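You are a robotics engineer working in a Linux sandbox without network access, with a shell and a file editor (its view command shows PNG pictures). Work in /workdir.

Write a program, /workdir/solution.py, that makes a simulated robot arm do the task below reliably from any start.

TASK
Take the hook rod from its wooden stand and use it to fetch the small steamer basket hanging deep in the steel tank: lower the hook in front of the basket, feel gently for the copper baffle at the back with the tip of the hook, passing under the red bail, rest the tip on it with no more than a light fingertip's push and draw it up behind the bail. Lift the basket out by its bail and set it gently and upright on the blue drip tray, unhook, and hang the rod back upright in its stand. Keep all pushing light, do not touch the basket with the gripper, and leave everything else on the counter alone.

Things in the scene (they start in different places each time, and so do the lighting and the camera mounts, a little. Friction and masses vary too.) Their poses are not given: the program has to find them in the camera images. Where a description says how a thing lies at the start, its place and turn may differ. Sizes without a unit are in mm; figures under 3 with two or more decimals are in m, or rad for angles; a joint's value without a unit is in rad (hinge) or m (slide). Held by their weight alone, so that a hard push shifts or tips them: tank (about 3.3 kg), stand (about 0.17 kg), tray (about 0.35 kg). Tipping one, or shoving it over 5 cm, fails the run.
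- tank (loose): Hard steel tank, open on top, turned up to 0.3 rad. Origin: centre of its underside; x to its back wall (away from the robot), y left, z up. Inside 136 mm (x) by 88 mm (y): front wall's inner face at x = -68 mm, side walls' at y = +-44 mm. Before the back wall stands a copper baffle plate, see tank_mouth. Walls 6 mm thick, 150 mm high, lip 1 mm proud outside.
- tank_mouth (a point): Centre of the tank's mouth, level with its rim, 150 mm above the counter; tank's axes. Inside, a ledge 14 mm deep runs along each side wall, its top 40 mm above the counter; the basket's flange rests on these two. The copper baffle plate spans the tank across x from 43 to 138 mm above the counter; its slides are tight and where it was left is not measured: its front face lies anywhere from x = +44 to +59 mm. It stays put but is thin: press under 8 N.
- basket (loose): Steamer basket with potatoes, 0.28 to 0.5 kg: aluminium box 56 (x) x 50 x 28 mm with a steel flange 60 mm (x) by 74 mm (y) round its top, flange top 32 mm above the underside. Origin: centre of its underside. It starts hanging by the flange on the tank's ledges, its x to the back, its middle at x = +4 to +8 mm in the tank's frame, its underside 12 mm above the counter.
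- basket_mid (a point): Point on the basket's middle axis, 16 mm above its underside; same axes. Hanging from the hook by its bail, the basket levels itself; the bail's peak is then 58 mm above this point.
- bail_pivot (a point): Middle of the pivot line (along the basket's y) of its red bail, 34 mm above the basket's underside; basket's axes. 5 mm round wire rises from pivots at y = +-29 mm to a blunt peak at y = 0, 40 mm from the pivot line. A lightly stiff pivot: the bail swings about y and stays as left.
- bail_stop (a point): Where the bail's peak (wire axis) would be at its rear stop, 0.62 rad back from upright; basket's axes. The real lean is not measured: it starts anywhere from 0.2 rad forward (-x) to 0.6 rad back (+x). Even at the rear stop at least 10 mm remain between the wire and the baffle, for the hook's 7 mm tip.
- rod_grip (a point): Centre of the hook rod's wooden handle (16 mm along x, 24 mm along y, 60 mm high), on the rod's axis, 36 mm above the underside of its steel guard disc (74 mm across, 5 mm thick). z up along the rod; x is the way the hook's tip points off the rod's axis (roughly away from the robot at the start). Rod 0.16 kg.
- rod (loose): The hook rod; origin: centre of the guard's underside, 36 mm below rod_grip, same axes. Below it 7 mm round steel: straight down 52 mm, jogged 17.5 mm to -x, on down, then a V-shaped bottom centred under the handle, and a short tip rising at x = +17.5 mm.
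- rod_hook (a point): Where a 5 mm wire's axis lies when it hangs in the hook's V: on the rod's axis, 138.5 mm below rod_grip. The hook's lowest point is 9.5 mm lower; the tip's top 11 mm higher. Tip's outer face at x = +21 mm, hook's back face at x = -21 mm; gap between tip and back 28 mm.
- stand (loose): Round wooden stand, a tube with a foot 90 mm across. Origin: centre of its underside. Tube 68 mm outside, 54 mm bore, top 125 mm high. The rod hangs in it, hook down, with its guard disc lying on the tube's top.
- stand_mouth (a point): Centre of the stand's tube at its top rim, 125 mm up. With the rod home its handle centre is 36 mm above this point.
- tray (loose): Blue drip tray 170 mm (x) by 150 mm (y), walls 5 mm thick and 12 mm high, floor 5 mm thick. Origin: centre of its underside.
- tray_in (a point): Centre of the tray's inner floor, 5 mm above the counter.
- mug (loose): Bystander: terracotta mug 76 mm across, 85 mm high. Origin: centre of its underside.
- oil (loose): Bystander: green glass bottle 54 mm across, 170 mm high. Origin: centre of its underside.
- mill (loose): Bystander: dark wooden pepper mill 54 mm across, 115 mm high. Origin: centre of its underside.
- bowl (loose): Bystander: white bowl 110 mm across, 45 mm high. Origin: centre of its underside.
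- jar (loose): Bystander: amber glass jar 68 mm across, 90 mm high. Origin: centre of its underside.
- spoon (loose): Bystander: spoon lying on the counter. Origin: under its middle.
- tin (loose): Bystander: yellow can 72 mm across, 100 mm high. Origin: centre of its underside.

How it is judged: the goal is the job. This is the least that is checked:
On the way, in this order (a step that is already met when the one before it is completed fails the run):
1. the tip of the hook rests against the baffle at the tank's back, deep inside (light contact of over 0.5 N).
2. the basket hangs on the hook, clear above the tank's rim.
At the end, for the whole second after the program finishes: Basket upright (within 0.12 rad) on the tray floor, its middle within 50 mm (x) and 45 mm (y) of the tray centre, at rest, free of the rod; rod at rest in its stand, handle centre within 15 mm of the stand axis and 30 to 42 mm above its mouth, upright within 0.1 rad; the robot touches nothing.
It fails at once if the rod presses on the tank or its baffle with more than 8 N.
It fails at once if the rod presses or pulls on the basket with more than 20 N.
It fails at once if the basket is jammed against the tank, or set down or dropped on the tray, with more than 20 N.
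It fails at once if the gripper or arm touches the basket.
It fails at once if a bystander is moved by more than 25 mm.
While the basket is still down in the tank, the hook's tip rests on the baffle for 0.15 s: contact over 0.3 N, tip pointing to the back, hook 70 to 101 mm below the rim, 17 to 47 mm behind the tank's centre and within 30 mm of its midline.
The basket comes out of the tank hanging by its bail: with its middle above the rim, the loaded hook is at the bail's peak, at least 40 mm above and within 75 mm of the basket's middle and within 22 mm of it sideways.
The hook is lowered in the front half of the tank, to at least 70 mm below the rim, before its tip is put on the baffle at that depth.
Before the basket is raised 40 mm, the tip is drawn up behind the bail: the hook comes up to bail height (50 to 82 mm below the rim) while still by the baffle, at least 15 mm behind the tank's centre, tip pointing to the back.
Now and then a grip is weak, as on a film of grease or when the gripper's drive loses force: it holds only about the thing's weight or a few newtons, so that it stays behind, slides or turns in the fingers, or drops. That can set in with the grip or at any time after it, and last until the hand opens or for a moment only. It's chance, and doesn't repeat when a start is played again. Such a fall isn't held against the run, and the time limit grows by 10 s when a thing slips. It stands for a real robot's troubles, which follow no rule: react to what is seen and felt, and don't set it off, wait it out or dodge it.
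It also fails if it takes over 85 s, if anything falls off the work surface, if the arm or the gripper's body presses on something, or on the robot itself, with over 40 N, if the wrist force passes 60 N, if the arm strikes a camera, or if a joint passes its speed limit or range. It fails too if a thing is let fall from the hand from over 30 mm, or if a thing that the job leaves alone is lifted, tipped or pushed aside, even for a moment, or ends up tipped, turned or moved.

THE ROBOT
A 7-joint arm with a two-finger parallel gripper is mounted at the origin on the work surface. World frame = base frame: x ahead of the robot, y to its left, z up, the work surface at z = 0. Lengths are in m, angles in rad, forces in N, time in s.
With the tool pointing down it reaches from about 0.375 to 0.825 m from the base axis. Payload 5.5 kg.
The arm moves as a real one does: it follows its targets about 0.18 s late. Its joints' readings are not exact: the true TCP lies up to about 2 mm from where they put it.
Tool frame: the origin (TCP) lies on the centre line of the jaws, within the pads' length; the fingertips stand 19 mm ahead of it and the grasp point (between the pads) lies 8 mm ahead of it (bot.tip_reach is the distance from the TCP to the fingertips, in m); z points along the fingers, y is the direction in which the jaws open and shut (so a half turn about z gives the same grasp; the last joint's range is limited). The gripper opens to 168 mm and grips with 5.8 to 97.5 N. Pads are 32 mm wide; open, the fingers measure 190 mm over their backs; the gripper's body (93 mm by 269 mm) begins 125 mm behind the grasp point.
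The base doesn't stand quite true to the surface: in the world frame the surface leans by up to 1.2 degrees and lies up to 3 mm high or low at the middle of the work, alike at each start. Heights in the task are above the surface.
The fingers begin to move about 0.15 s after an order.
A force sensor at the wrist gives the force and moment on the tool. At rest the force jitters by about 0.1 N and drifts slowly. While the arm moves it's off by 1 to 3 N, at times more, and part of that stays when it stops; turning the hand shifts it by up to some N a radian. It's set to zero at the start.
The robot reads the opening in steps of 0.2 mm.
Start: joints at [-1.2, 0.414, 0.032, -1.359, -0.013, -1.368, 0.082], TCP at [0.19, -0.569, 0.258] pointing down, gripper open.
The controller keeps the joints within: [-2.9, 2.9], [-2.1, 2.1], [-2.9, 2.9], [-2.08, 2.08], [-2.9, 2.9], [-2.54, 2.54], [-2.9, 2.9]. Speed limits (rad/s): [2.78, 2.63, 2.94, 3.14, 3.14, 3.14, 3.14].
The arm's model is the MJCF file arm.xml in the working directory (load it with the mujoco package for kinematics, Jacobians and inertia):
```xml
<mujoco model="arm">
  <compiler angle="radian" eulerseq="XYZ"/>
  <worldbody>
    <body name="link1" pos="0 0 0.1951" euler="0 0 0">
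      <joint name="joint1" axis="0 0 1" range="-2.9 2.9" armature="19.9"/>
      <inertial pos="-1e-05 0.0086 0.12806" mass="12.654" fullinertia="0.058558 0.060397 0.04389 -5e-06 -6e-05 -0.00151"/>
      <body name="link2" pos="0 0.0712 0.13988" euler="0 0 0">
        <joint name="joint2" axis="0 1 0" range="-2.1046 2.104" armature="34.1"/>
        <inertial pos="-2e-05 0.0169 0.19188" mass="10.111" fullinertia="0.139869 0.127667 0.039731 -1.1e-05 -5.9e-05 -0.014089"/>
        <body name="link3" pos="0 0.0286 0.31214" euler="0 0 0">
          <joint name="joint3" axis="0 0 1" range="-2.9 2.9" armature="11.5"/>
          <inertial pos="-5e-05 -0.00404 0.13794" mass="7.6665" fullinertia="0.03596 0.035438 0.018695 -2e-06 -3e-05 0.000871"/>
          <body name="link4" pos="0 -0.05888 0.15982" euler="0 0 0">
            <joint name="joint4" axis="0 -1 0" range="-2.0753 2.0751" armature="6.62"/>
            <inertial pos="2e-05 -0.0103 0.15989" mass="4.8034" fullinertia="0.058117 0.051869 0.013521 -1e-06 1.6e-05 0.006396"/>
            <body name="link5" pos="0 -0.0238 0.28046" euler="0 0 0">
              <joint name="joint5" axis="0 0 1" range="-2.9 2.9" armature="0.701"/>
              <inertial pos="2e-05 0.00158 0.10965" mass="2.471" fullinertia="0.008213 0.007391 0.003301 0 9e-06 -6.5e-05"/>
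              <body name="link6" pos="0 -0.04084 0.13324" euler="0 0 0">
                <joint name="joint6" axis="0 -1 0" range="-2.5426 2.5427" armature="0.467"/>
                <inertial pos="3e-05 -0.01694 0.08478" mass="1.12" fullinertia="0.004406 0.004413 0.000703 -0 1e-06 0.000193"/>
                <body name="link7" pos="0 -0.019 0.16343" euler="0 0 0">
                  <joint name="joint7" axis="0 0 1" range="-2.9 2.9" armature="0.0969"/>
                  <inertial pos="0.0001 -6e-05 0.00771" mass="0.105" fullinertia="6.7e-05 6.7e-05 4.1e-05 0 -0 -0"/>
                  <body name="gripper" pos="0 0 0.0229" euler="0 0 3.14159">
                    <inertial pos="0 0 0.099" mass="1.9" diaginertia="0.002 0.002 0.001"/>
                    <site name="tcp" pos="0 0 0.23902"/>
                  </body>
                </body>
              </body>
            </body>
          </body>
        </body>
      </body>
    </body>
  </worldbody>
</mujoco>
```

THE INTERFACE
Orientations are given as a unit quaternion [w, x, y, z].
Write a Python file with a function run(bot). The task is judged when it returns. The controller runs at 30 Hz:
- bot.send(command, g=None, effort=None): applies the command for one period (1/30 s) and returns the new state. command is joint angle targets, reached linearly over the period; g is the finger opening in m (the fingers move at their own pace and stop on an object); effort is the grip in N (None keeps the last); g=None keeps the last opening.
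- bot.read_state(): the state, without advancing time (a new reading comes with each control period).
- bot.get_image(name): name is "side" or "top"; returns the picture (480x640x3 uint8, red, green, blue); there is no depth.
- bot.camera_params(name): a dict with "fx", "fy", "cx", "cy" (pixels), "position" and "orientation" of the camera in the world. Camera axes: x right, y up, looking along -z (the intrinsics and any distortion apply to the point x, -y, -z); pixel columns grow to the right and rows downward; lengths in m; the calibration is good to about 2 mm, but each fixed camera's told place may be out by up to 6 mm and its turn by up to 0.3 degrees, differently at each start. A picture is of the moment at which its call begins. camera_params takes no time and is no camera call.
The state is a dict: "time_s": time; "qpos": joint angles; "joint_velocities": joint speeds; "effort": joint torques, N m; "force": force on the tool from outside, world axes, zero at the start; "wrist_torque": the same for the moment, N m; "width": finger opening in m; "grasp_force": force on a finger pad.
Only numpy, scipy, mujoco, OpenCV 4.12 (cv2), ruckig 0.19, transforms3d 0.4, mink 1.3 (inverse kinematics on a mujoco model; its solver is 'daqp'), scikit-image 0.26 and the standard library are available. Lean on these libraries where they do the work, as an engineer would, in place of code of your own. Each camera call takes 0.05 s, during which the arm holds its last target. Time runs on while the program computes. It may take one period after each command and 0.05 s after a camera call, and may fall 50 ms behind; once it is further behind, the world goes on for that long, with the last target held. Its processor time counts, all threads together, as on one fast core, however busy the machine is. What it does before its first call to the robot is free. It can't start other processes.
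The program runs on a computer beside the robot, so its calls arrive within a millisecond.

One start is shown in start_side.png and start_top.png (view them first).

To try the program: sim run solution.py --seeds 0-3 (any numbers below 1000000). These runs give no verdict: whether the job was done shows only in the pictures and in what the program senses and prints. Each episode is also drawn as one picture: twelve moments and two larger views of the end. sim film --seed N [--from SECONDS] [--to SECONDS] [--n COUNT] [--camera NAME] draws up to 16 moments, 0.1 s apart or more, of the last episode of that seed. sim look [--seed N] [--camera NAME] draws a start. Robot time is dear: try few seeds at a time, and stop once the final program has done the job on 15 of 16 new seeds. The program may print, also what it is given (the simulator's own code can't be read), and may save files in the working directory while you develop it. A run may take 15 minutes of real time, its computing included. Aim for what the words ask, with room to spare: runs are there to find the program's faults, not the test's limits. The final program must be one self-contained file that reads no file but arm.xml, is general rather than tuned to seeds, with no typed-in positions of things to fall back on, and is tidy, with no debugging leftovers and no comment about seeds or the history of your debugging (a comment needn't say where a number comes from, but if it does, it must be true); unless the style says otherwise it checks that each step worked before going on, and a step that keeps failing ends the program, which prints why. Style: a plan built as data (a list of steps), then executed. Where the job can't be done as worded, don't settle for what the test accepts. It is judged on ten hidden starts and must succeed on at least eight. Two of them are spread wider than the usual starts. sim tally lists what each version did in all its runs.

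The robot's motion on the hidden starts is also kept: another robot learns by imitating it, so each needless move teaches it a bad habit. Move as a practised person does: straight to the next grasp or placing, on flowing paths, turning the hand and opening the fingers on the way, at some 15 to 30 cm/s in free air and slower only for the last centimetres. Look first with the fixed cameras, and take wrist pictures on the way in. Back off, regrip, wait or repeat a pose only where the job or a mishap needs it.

View /workdir/start_side.png

View /workdir/start_top.png

```bash
cd /workdir; ls -la; sim --help; cat arm.xml | head -5; nproc; python -V
```

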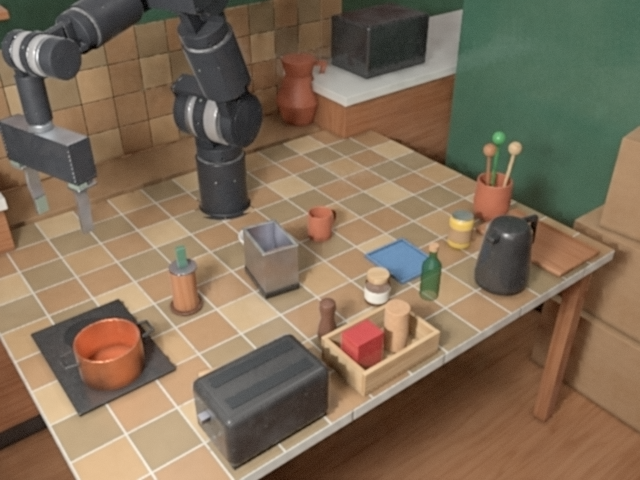

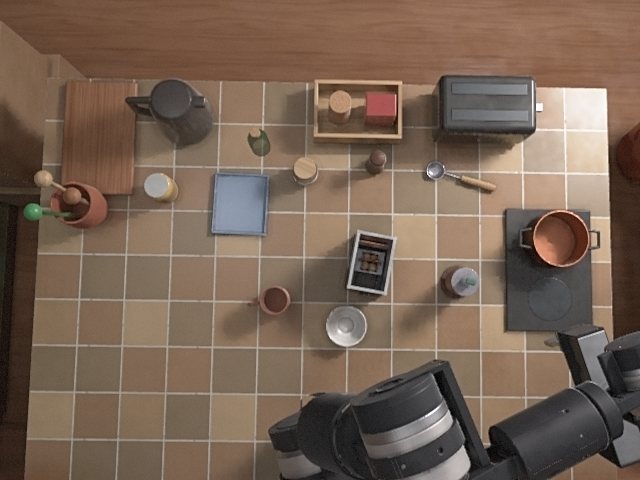

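```text
total 836
drwxr-xr-x  3 agent agent   4096 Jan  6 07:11 .
drwxr-xr-x 23 root  root    4096 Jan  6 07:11 ..
-rw-r--r--  1 agent agent   2422 Jan  1  1970 arm.xml
drwxr-xr-x  2 agent agent   4096 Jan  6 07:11 pics
-rw-r--r--  1 agent agent 431141 Jan  1  1970 start_side.png
-rw-r--r--  1 agent agent 401482 Jan  1  1970 start_top.png
usage: sim [-h] {run,look,film,tally} ...

positional arguments:
  {run,look,film,tally}

options:
  -h, --help            show this help message and exit
<mujoco model="arm">
  <compiler angle="radian" eulerseq="XYZ"/>
  <worldbody>
    <body name="link1" pos="0 0 0.1951" euler="0 0 0">
      <joint name="joint1" axis="0 0 1" range="-2.9 2.9" armature="19.9"/>
4
Python 3.13.15
```

```bash
cd /workdir; for c in run look film tally; do sim $c --help; done; ls pics
cat > cap.py <<'E'
import numpy as np, pickle, cv2, os, time
def run(bot):
    d={}
    for n in ("top","side"):
        d[n]=[bot.get_image(n) for _ in range(3)]; d[n+"_p"]=bot.camera_params(n)
        print(d[n+"_p"])
    print(bot.read_state(), bot.tip_reach, [a for a in dir(bot) if a[0]!='_'])
    os.makedirs("caps",exist_ok=True)
    pickle.dump(d,open("caps/%d.pkl"%int(time.time()*1000),"wb"))
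E
sim run cap.py --seeds 0-1; ls caps
```

```text
usage: sim run [-h] [--seeds SEEDS] [--film] program

positional arguments:
  program

options:
  -h, --help     show this help message and exit
  --seeds SEEDS
  --film
usage: sim look [-h] [--seed SEED] [--camera CAMERA]

options:
  -h, --help       show this help message and exit
  --seed SEED
  --camera CAMERA
usage: sim film [-h] [--seed SEED] [--from START] [--to STOP] [--n N]
                [--camera CAMERA]

options:
  -h, --help       show this help message and exit
  --seed SEED
  --from START
  --to STOP
  --n N
  --camera CAMERA
usage: sim tally [-h] [program]

positional arguments:
  program

options:
  -h, --help  show this help message and exit
seed 0: ran (1.6 s)
  peaks (forces smoothed over 0.04 s; joint_speed as a share of its limit): {'wrist_N': 0.09, 'joint_speed': 0.0}
  printed:
    {'fx': 622.4477007901943, 'fy': 622.4477007901943, 'cx': 332.7237453934729, 'cy': 233.04225740104144, 'position': array([ 0.34215919, -0.00705942,  1.73687961]), 'orientation': array([ 0.70990173,  0.03943269, -0.04378624, -0.70183143])}
    {'fx': 659.0621173060376, 'fy': 659.0621173060376, 'cx': 323.09318281358094, 'cy': 239.07069504203497, 'position': array([ 1.70968126, -0.94189553,  1.15853547]), 'orientation': array([0.79915704, 0.41549428, 0.20489998, 0.38305159])}
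    {'time_s': 0.3, 'qpos': array([-1.19949079,  0.41457093,  0.03215725, -1.35975002, -0.01312872,
           -1.36839456,  0.08149762]), 'joint_velocities': array([-5.08145948e-04, -7.13862245e-04, -3.27204185e-04,  5.31607863e-04,
           -2.79566441e-05,  3.31572981e-06,  1.77586393e-03]), 'effort': array([-1.68239424e-01, -9.58477233e+01, -3.81993724e+00,  3.71632122e+01,
           -1.73921004e+00, -1.01278038e-01, -2.37108877e-03]), 'force': array([-0.04951372,  0.02310004,  0.02449974]), 'wrist_torque': array([ 0.00235264, -0.00278344,  0.00599712]), 'grasp_force': 0.0, 'width': 0.167634} 0.019 ['IKError', 'camera_params', 'get_image', 'read_state', 'send', 'tip_reach']
seed 1: ran (1.6 s)
  peaks (forces smoothed over 0.04 s; joint_speed as a share of its limit): {'wrist_N': 0.09, 'joint_speed': 0.0}
  printed:
    {'fx': 622.4477007901943, 'fy': 622.4477007901943, 'cx': 332.7237453934729, 'cy': 233.04225740104144, 'position': array([0.34166436, 0.01350078, 1.71863147]), 'orientation': array([ 0.71122864,  0.03467915, -0.05079632, -0.70026488])}
    {'fx': 659.0621173060376, 'fy': 659.0621173060376, 'cx': 323.09318281358094, 'cy': 239.07069504203497, 'position': array([ 1.72619231, -0.94448683,  1.15450651]), 'orientation': array([0.7937395 , 0.42092222, 0.20861393, 0.3863707 ])}
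    {'time_s': 0.3, 'qpos': array([-1.19949954,  0.41457353,  0.03215817, -1.3597543 , -0.01312764,
           -1.36838719,  0.08149995]), 'joint_velocities': array([ 0.00158062, -0.00020697,  0.00081315,  0.00045254,  0.00087963,
            0.00062254,  0.00074599]), 'effort': array([-2.20107984e-01, -9.58720581e+01, -3.83749388e+00,  3.71345492e+01,
           -1.75149155e+00, -9.63560585e-02,  3.43872755e-02]), 'force': array([-0.0529858 , -0.03861616,  0.05151813]), 'wrist_torque': array([-0.00176549, -0.00701917, -0.00358402]), 'grasp_force': 0.0, 'width': 0.167634} 0.019 ['IKError', 'camera_params', 'get_image', 'read_state', 'send', 'tip_reach']
2 run
1799219523026.pkl
1799219523029.pkl
```

```bash
cd /workdir; sim look --seed 2; sim look --seed 3 --camera top; ls -la pics; sim tally
```

```text
picture: /workdir/pics/look_1.png
picture: /workdir/pics/look_2.png
total 836
drwxr-xr-x 2 agent agent   4096 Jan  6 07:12 .
drwxr-xr-x 4 agent agent   4096 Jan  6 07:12 ..
-rw-r--r-- 1 agent agent 441654 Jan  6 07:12 look_1.png
-rw-r--r-- 1 agent agent 404287 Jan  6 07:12 look_2.png
version 1, cap.py: 2 runs, on seeds 0-1; peak wrist force 0 N, highest fall 0 mm, largest shift of a thing to be left alone 0 mm
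The program as it stands hasn't run.
```

```bash
cd /workdir; sed -i 's/^        print(d.*//; s/^    print(bot.*//' cap.py; sim run cap.py --seeds 2-13 | grep -v peaks; ls caps
cat > mont.py <<'E'
import pickle,glob,cv2,numpy as np
fs=sorted(glob.glob('caps/*.pkl'))
D=[pickle.load(open(f,'rb')) for f in fs]
for n,sl in (('top',np.s_[90:400,100:600]),('side',np.s_[130:440,60:560])):
    ims=[d[n][0][sl] for d in D[:12]]
    cv2.imwrite(f'm_{n}.png',np.vstack([np.hstack(ims[i:i+3]) for i in range(0,12,3)])[...,::-1])
print(np.std(np.array(D[0]['top'],float),0).mean())
E
python mont.py
```

View /workdir/m_top.png

View /workdir/m_side.png

```text
seed 2: ran (1.6 s)
seed 3: ran (1.6 s)
seed 4: ran (1.6 s)
seed 5: ran (1.6 s)
seed 6: ran (1.6 s)
seed 7: ran (1.6 s)
seed 8: ran (1.6 s)
seed 9: ran (1.6 s)
seed 10: ran (1.6 s)
seed 11: ran (1.6 s)
seed 12: ran (1.6 s)
seed 13: ran (1.6 s)
12 run
1799219523026.pkl
1799219523029.pkl
1799219542634.pkl
1799219542963.pkl
1799219543671.pkl
1799219543986.pkl
1799219547112.pkl
1799219547131.pkl
1799219548240.pkl
1799219548797.pkl
1799219551790.pkl
1799219551921.pkl
1799219552985.pkl
1799219553160.pkl
1.1594197494900855
```

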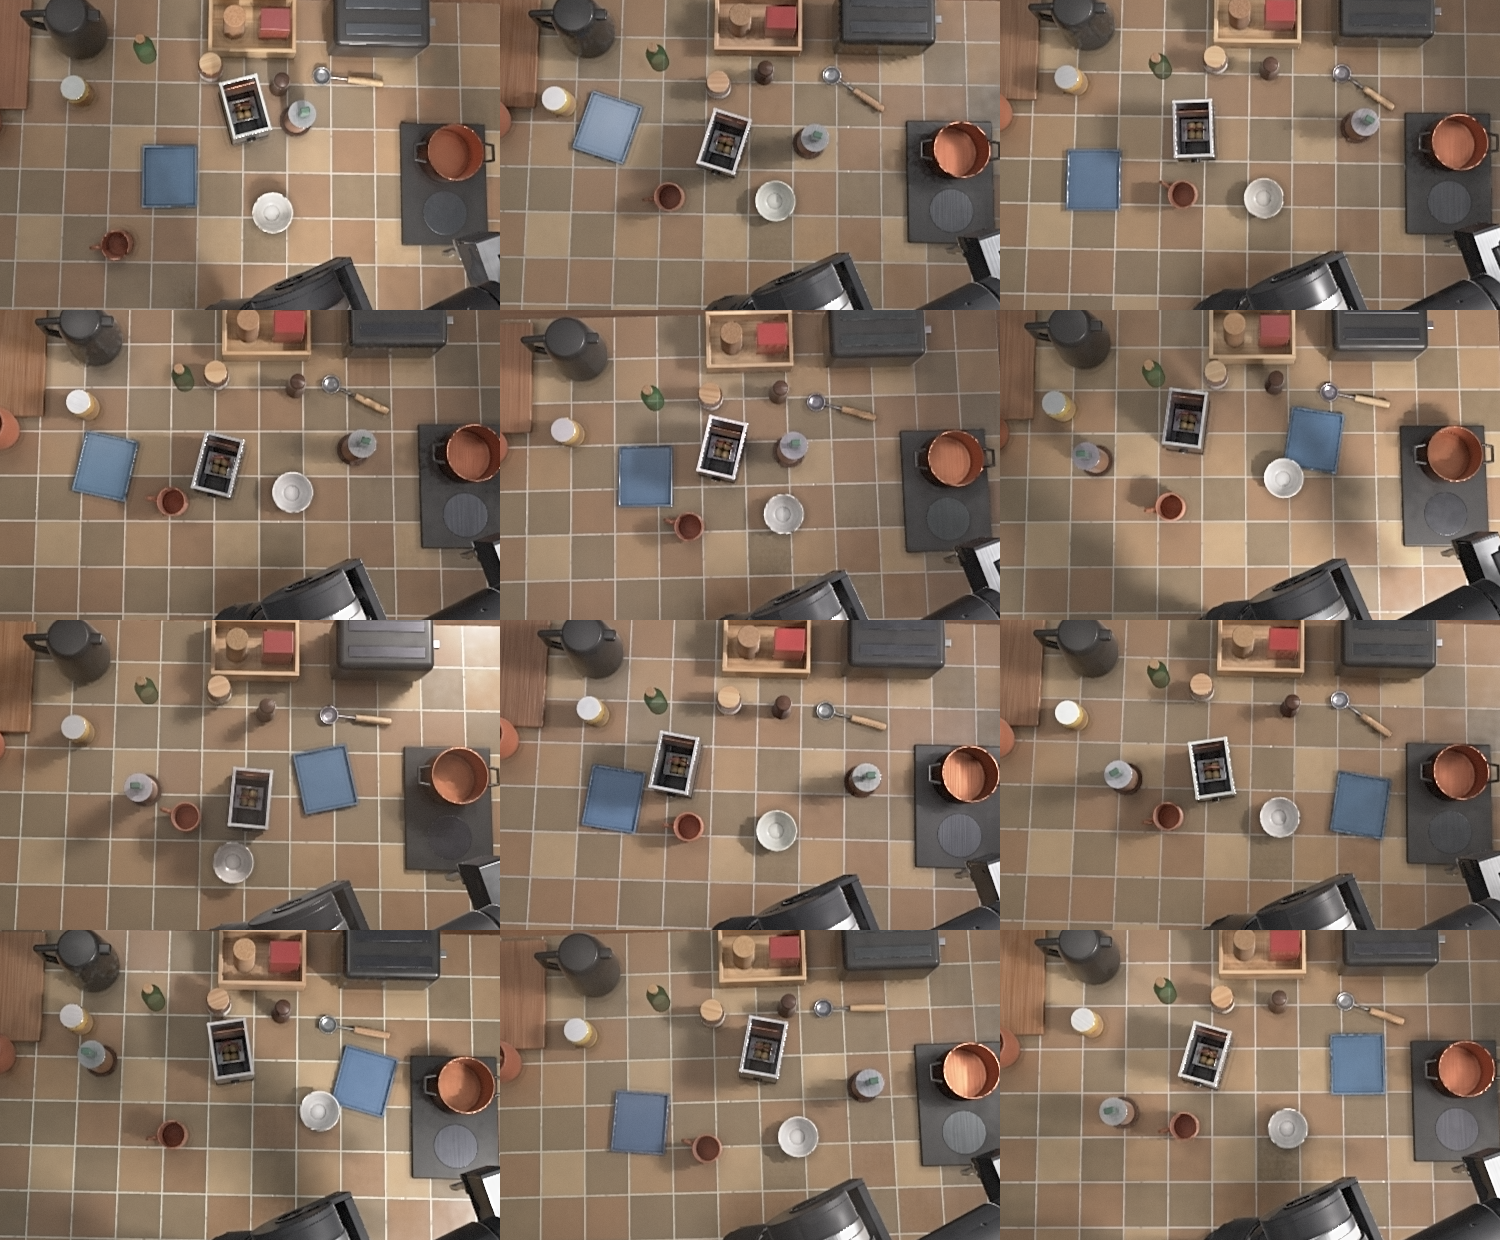

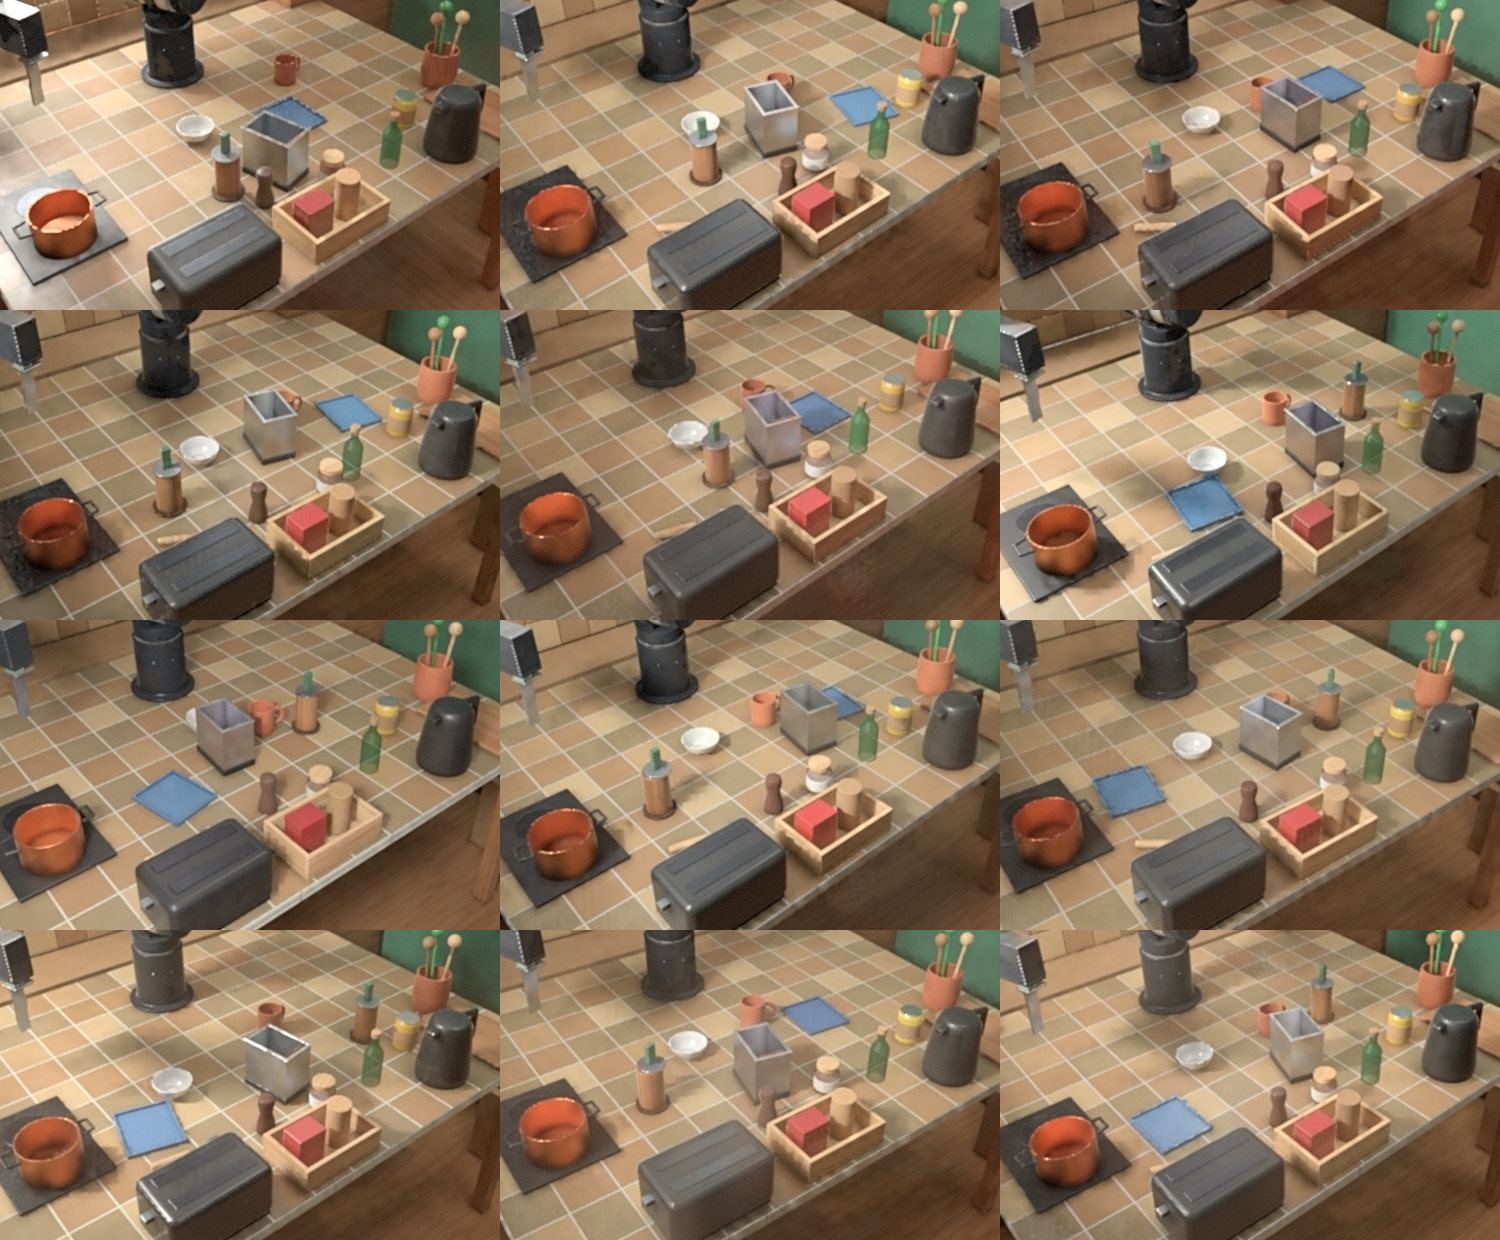

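```bash
cd /workdir; cat > z.py <<'E'
import pickle,glob,cv2,numpy as np
fs=sorted(glob.glob('caps/*.pkl'))
D=[pickle.load(open(f,'rb')) for f in fs]
def c(i,n,x,y,r=45): 
    im=np.mean(D[i][n],0).astype(np.uint8)
    return cv2.resize(im[y-r:y+r,x-r:x+r],(450,450),interpolation=cv2.INTER_CUBIC)
rows=[[c(0,'top',345,198),c(0,'top',400,207,25),c(0,'side',335,280),c(0,'side',287,295)],
[c(1,'top',325,233),c(1,'top',412,230,25),c(1,'side',332,248),c(1,'side',265,282)],
[c(6,'top',350,268),c(6,'top',240,258,25),c(6,'side',285,245),c(6,'side',367,213)]]
cv2.imwrite('z.png',np.vstack([np.hstack(r) for r in rows])[...,::-1])
E
python z.py
```

View /workdir/z.png

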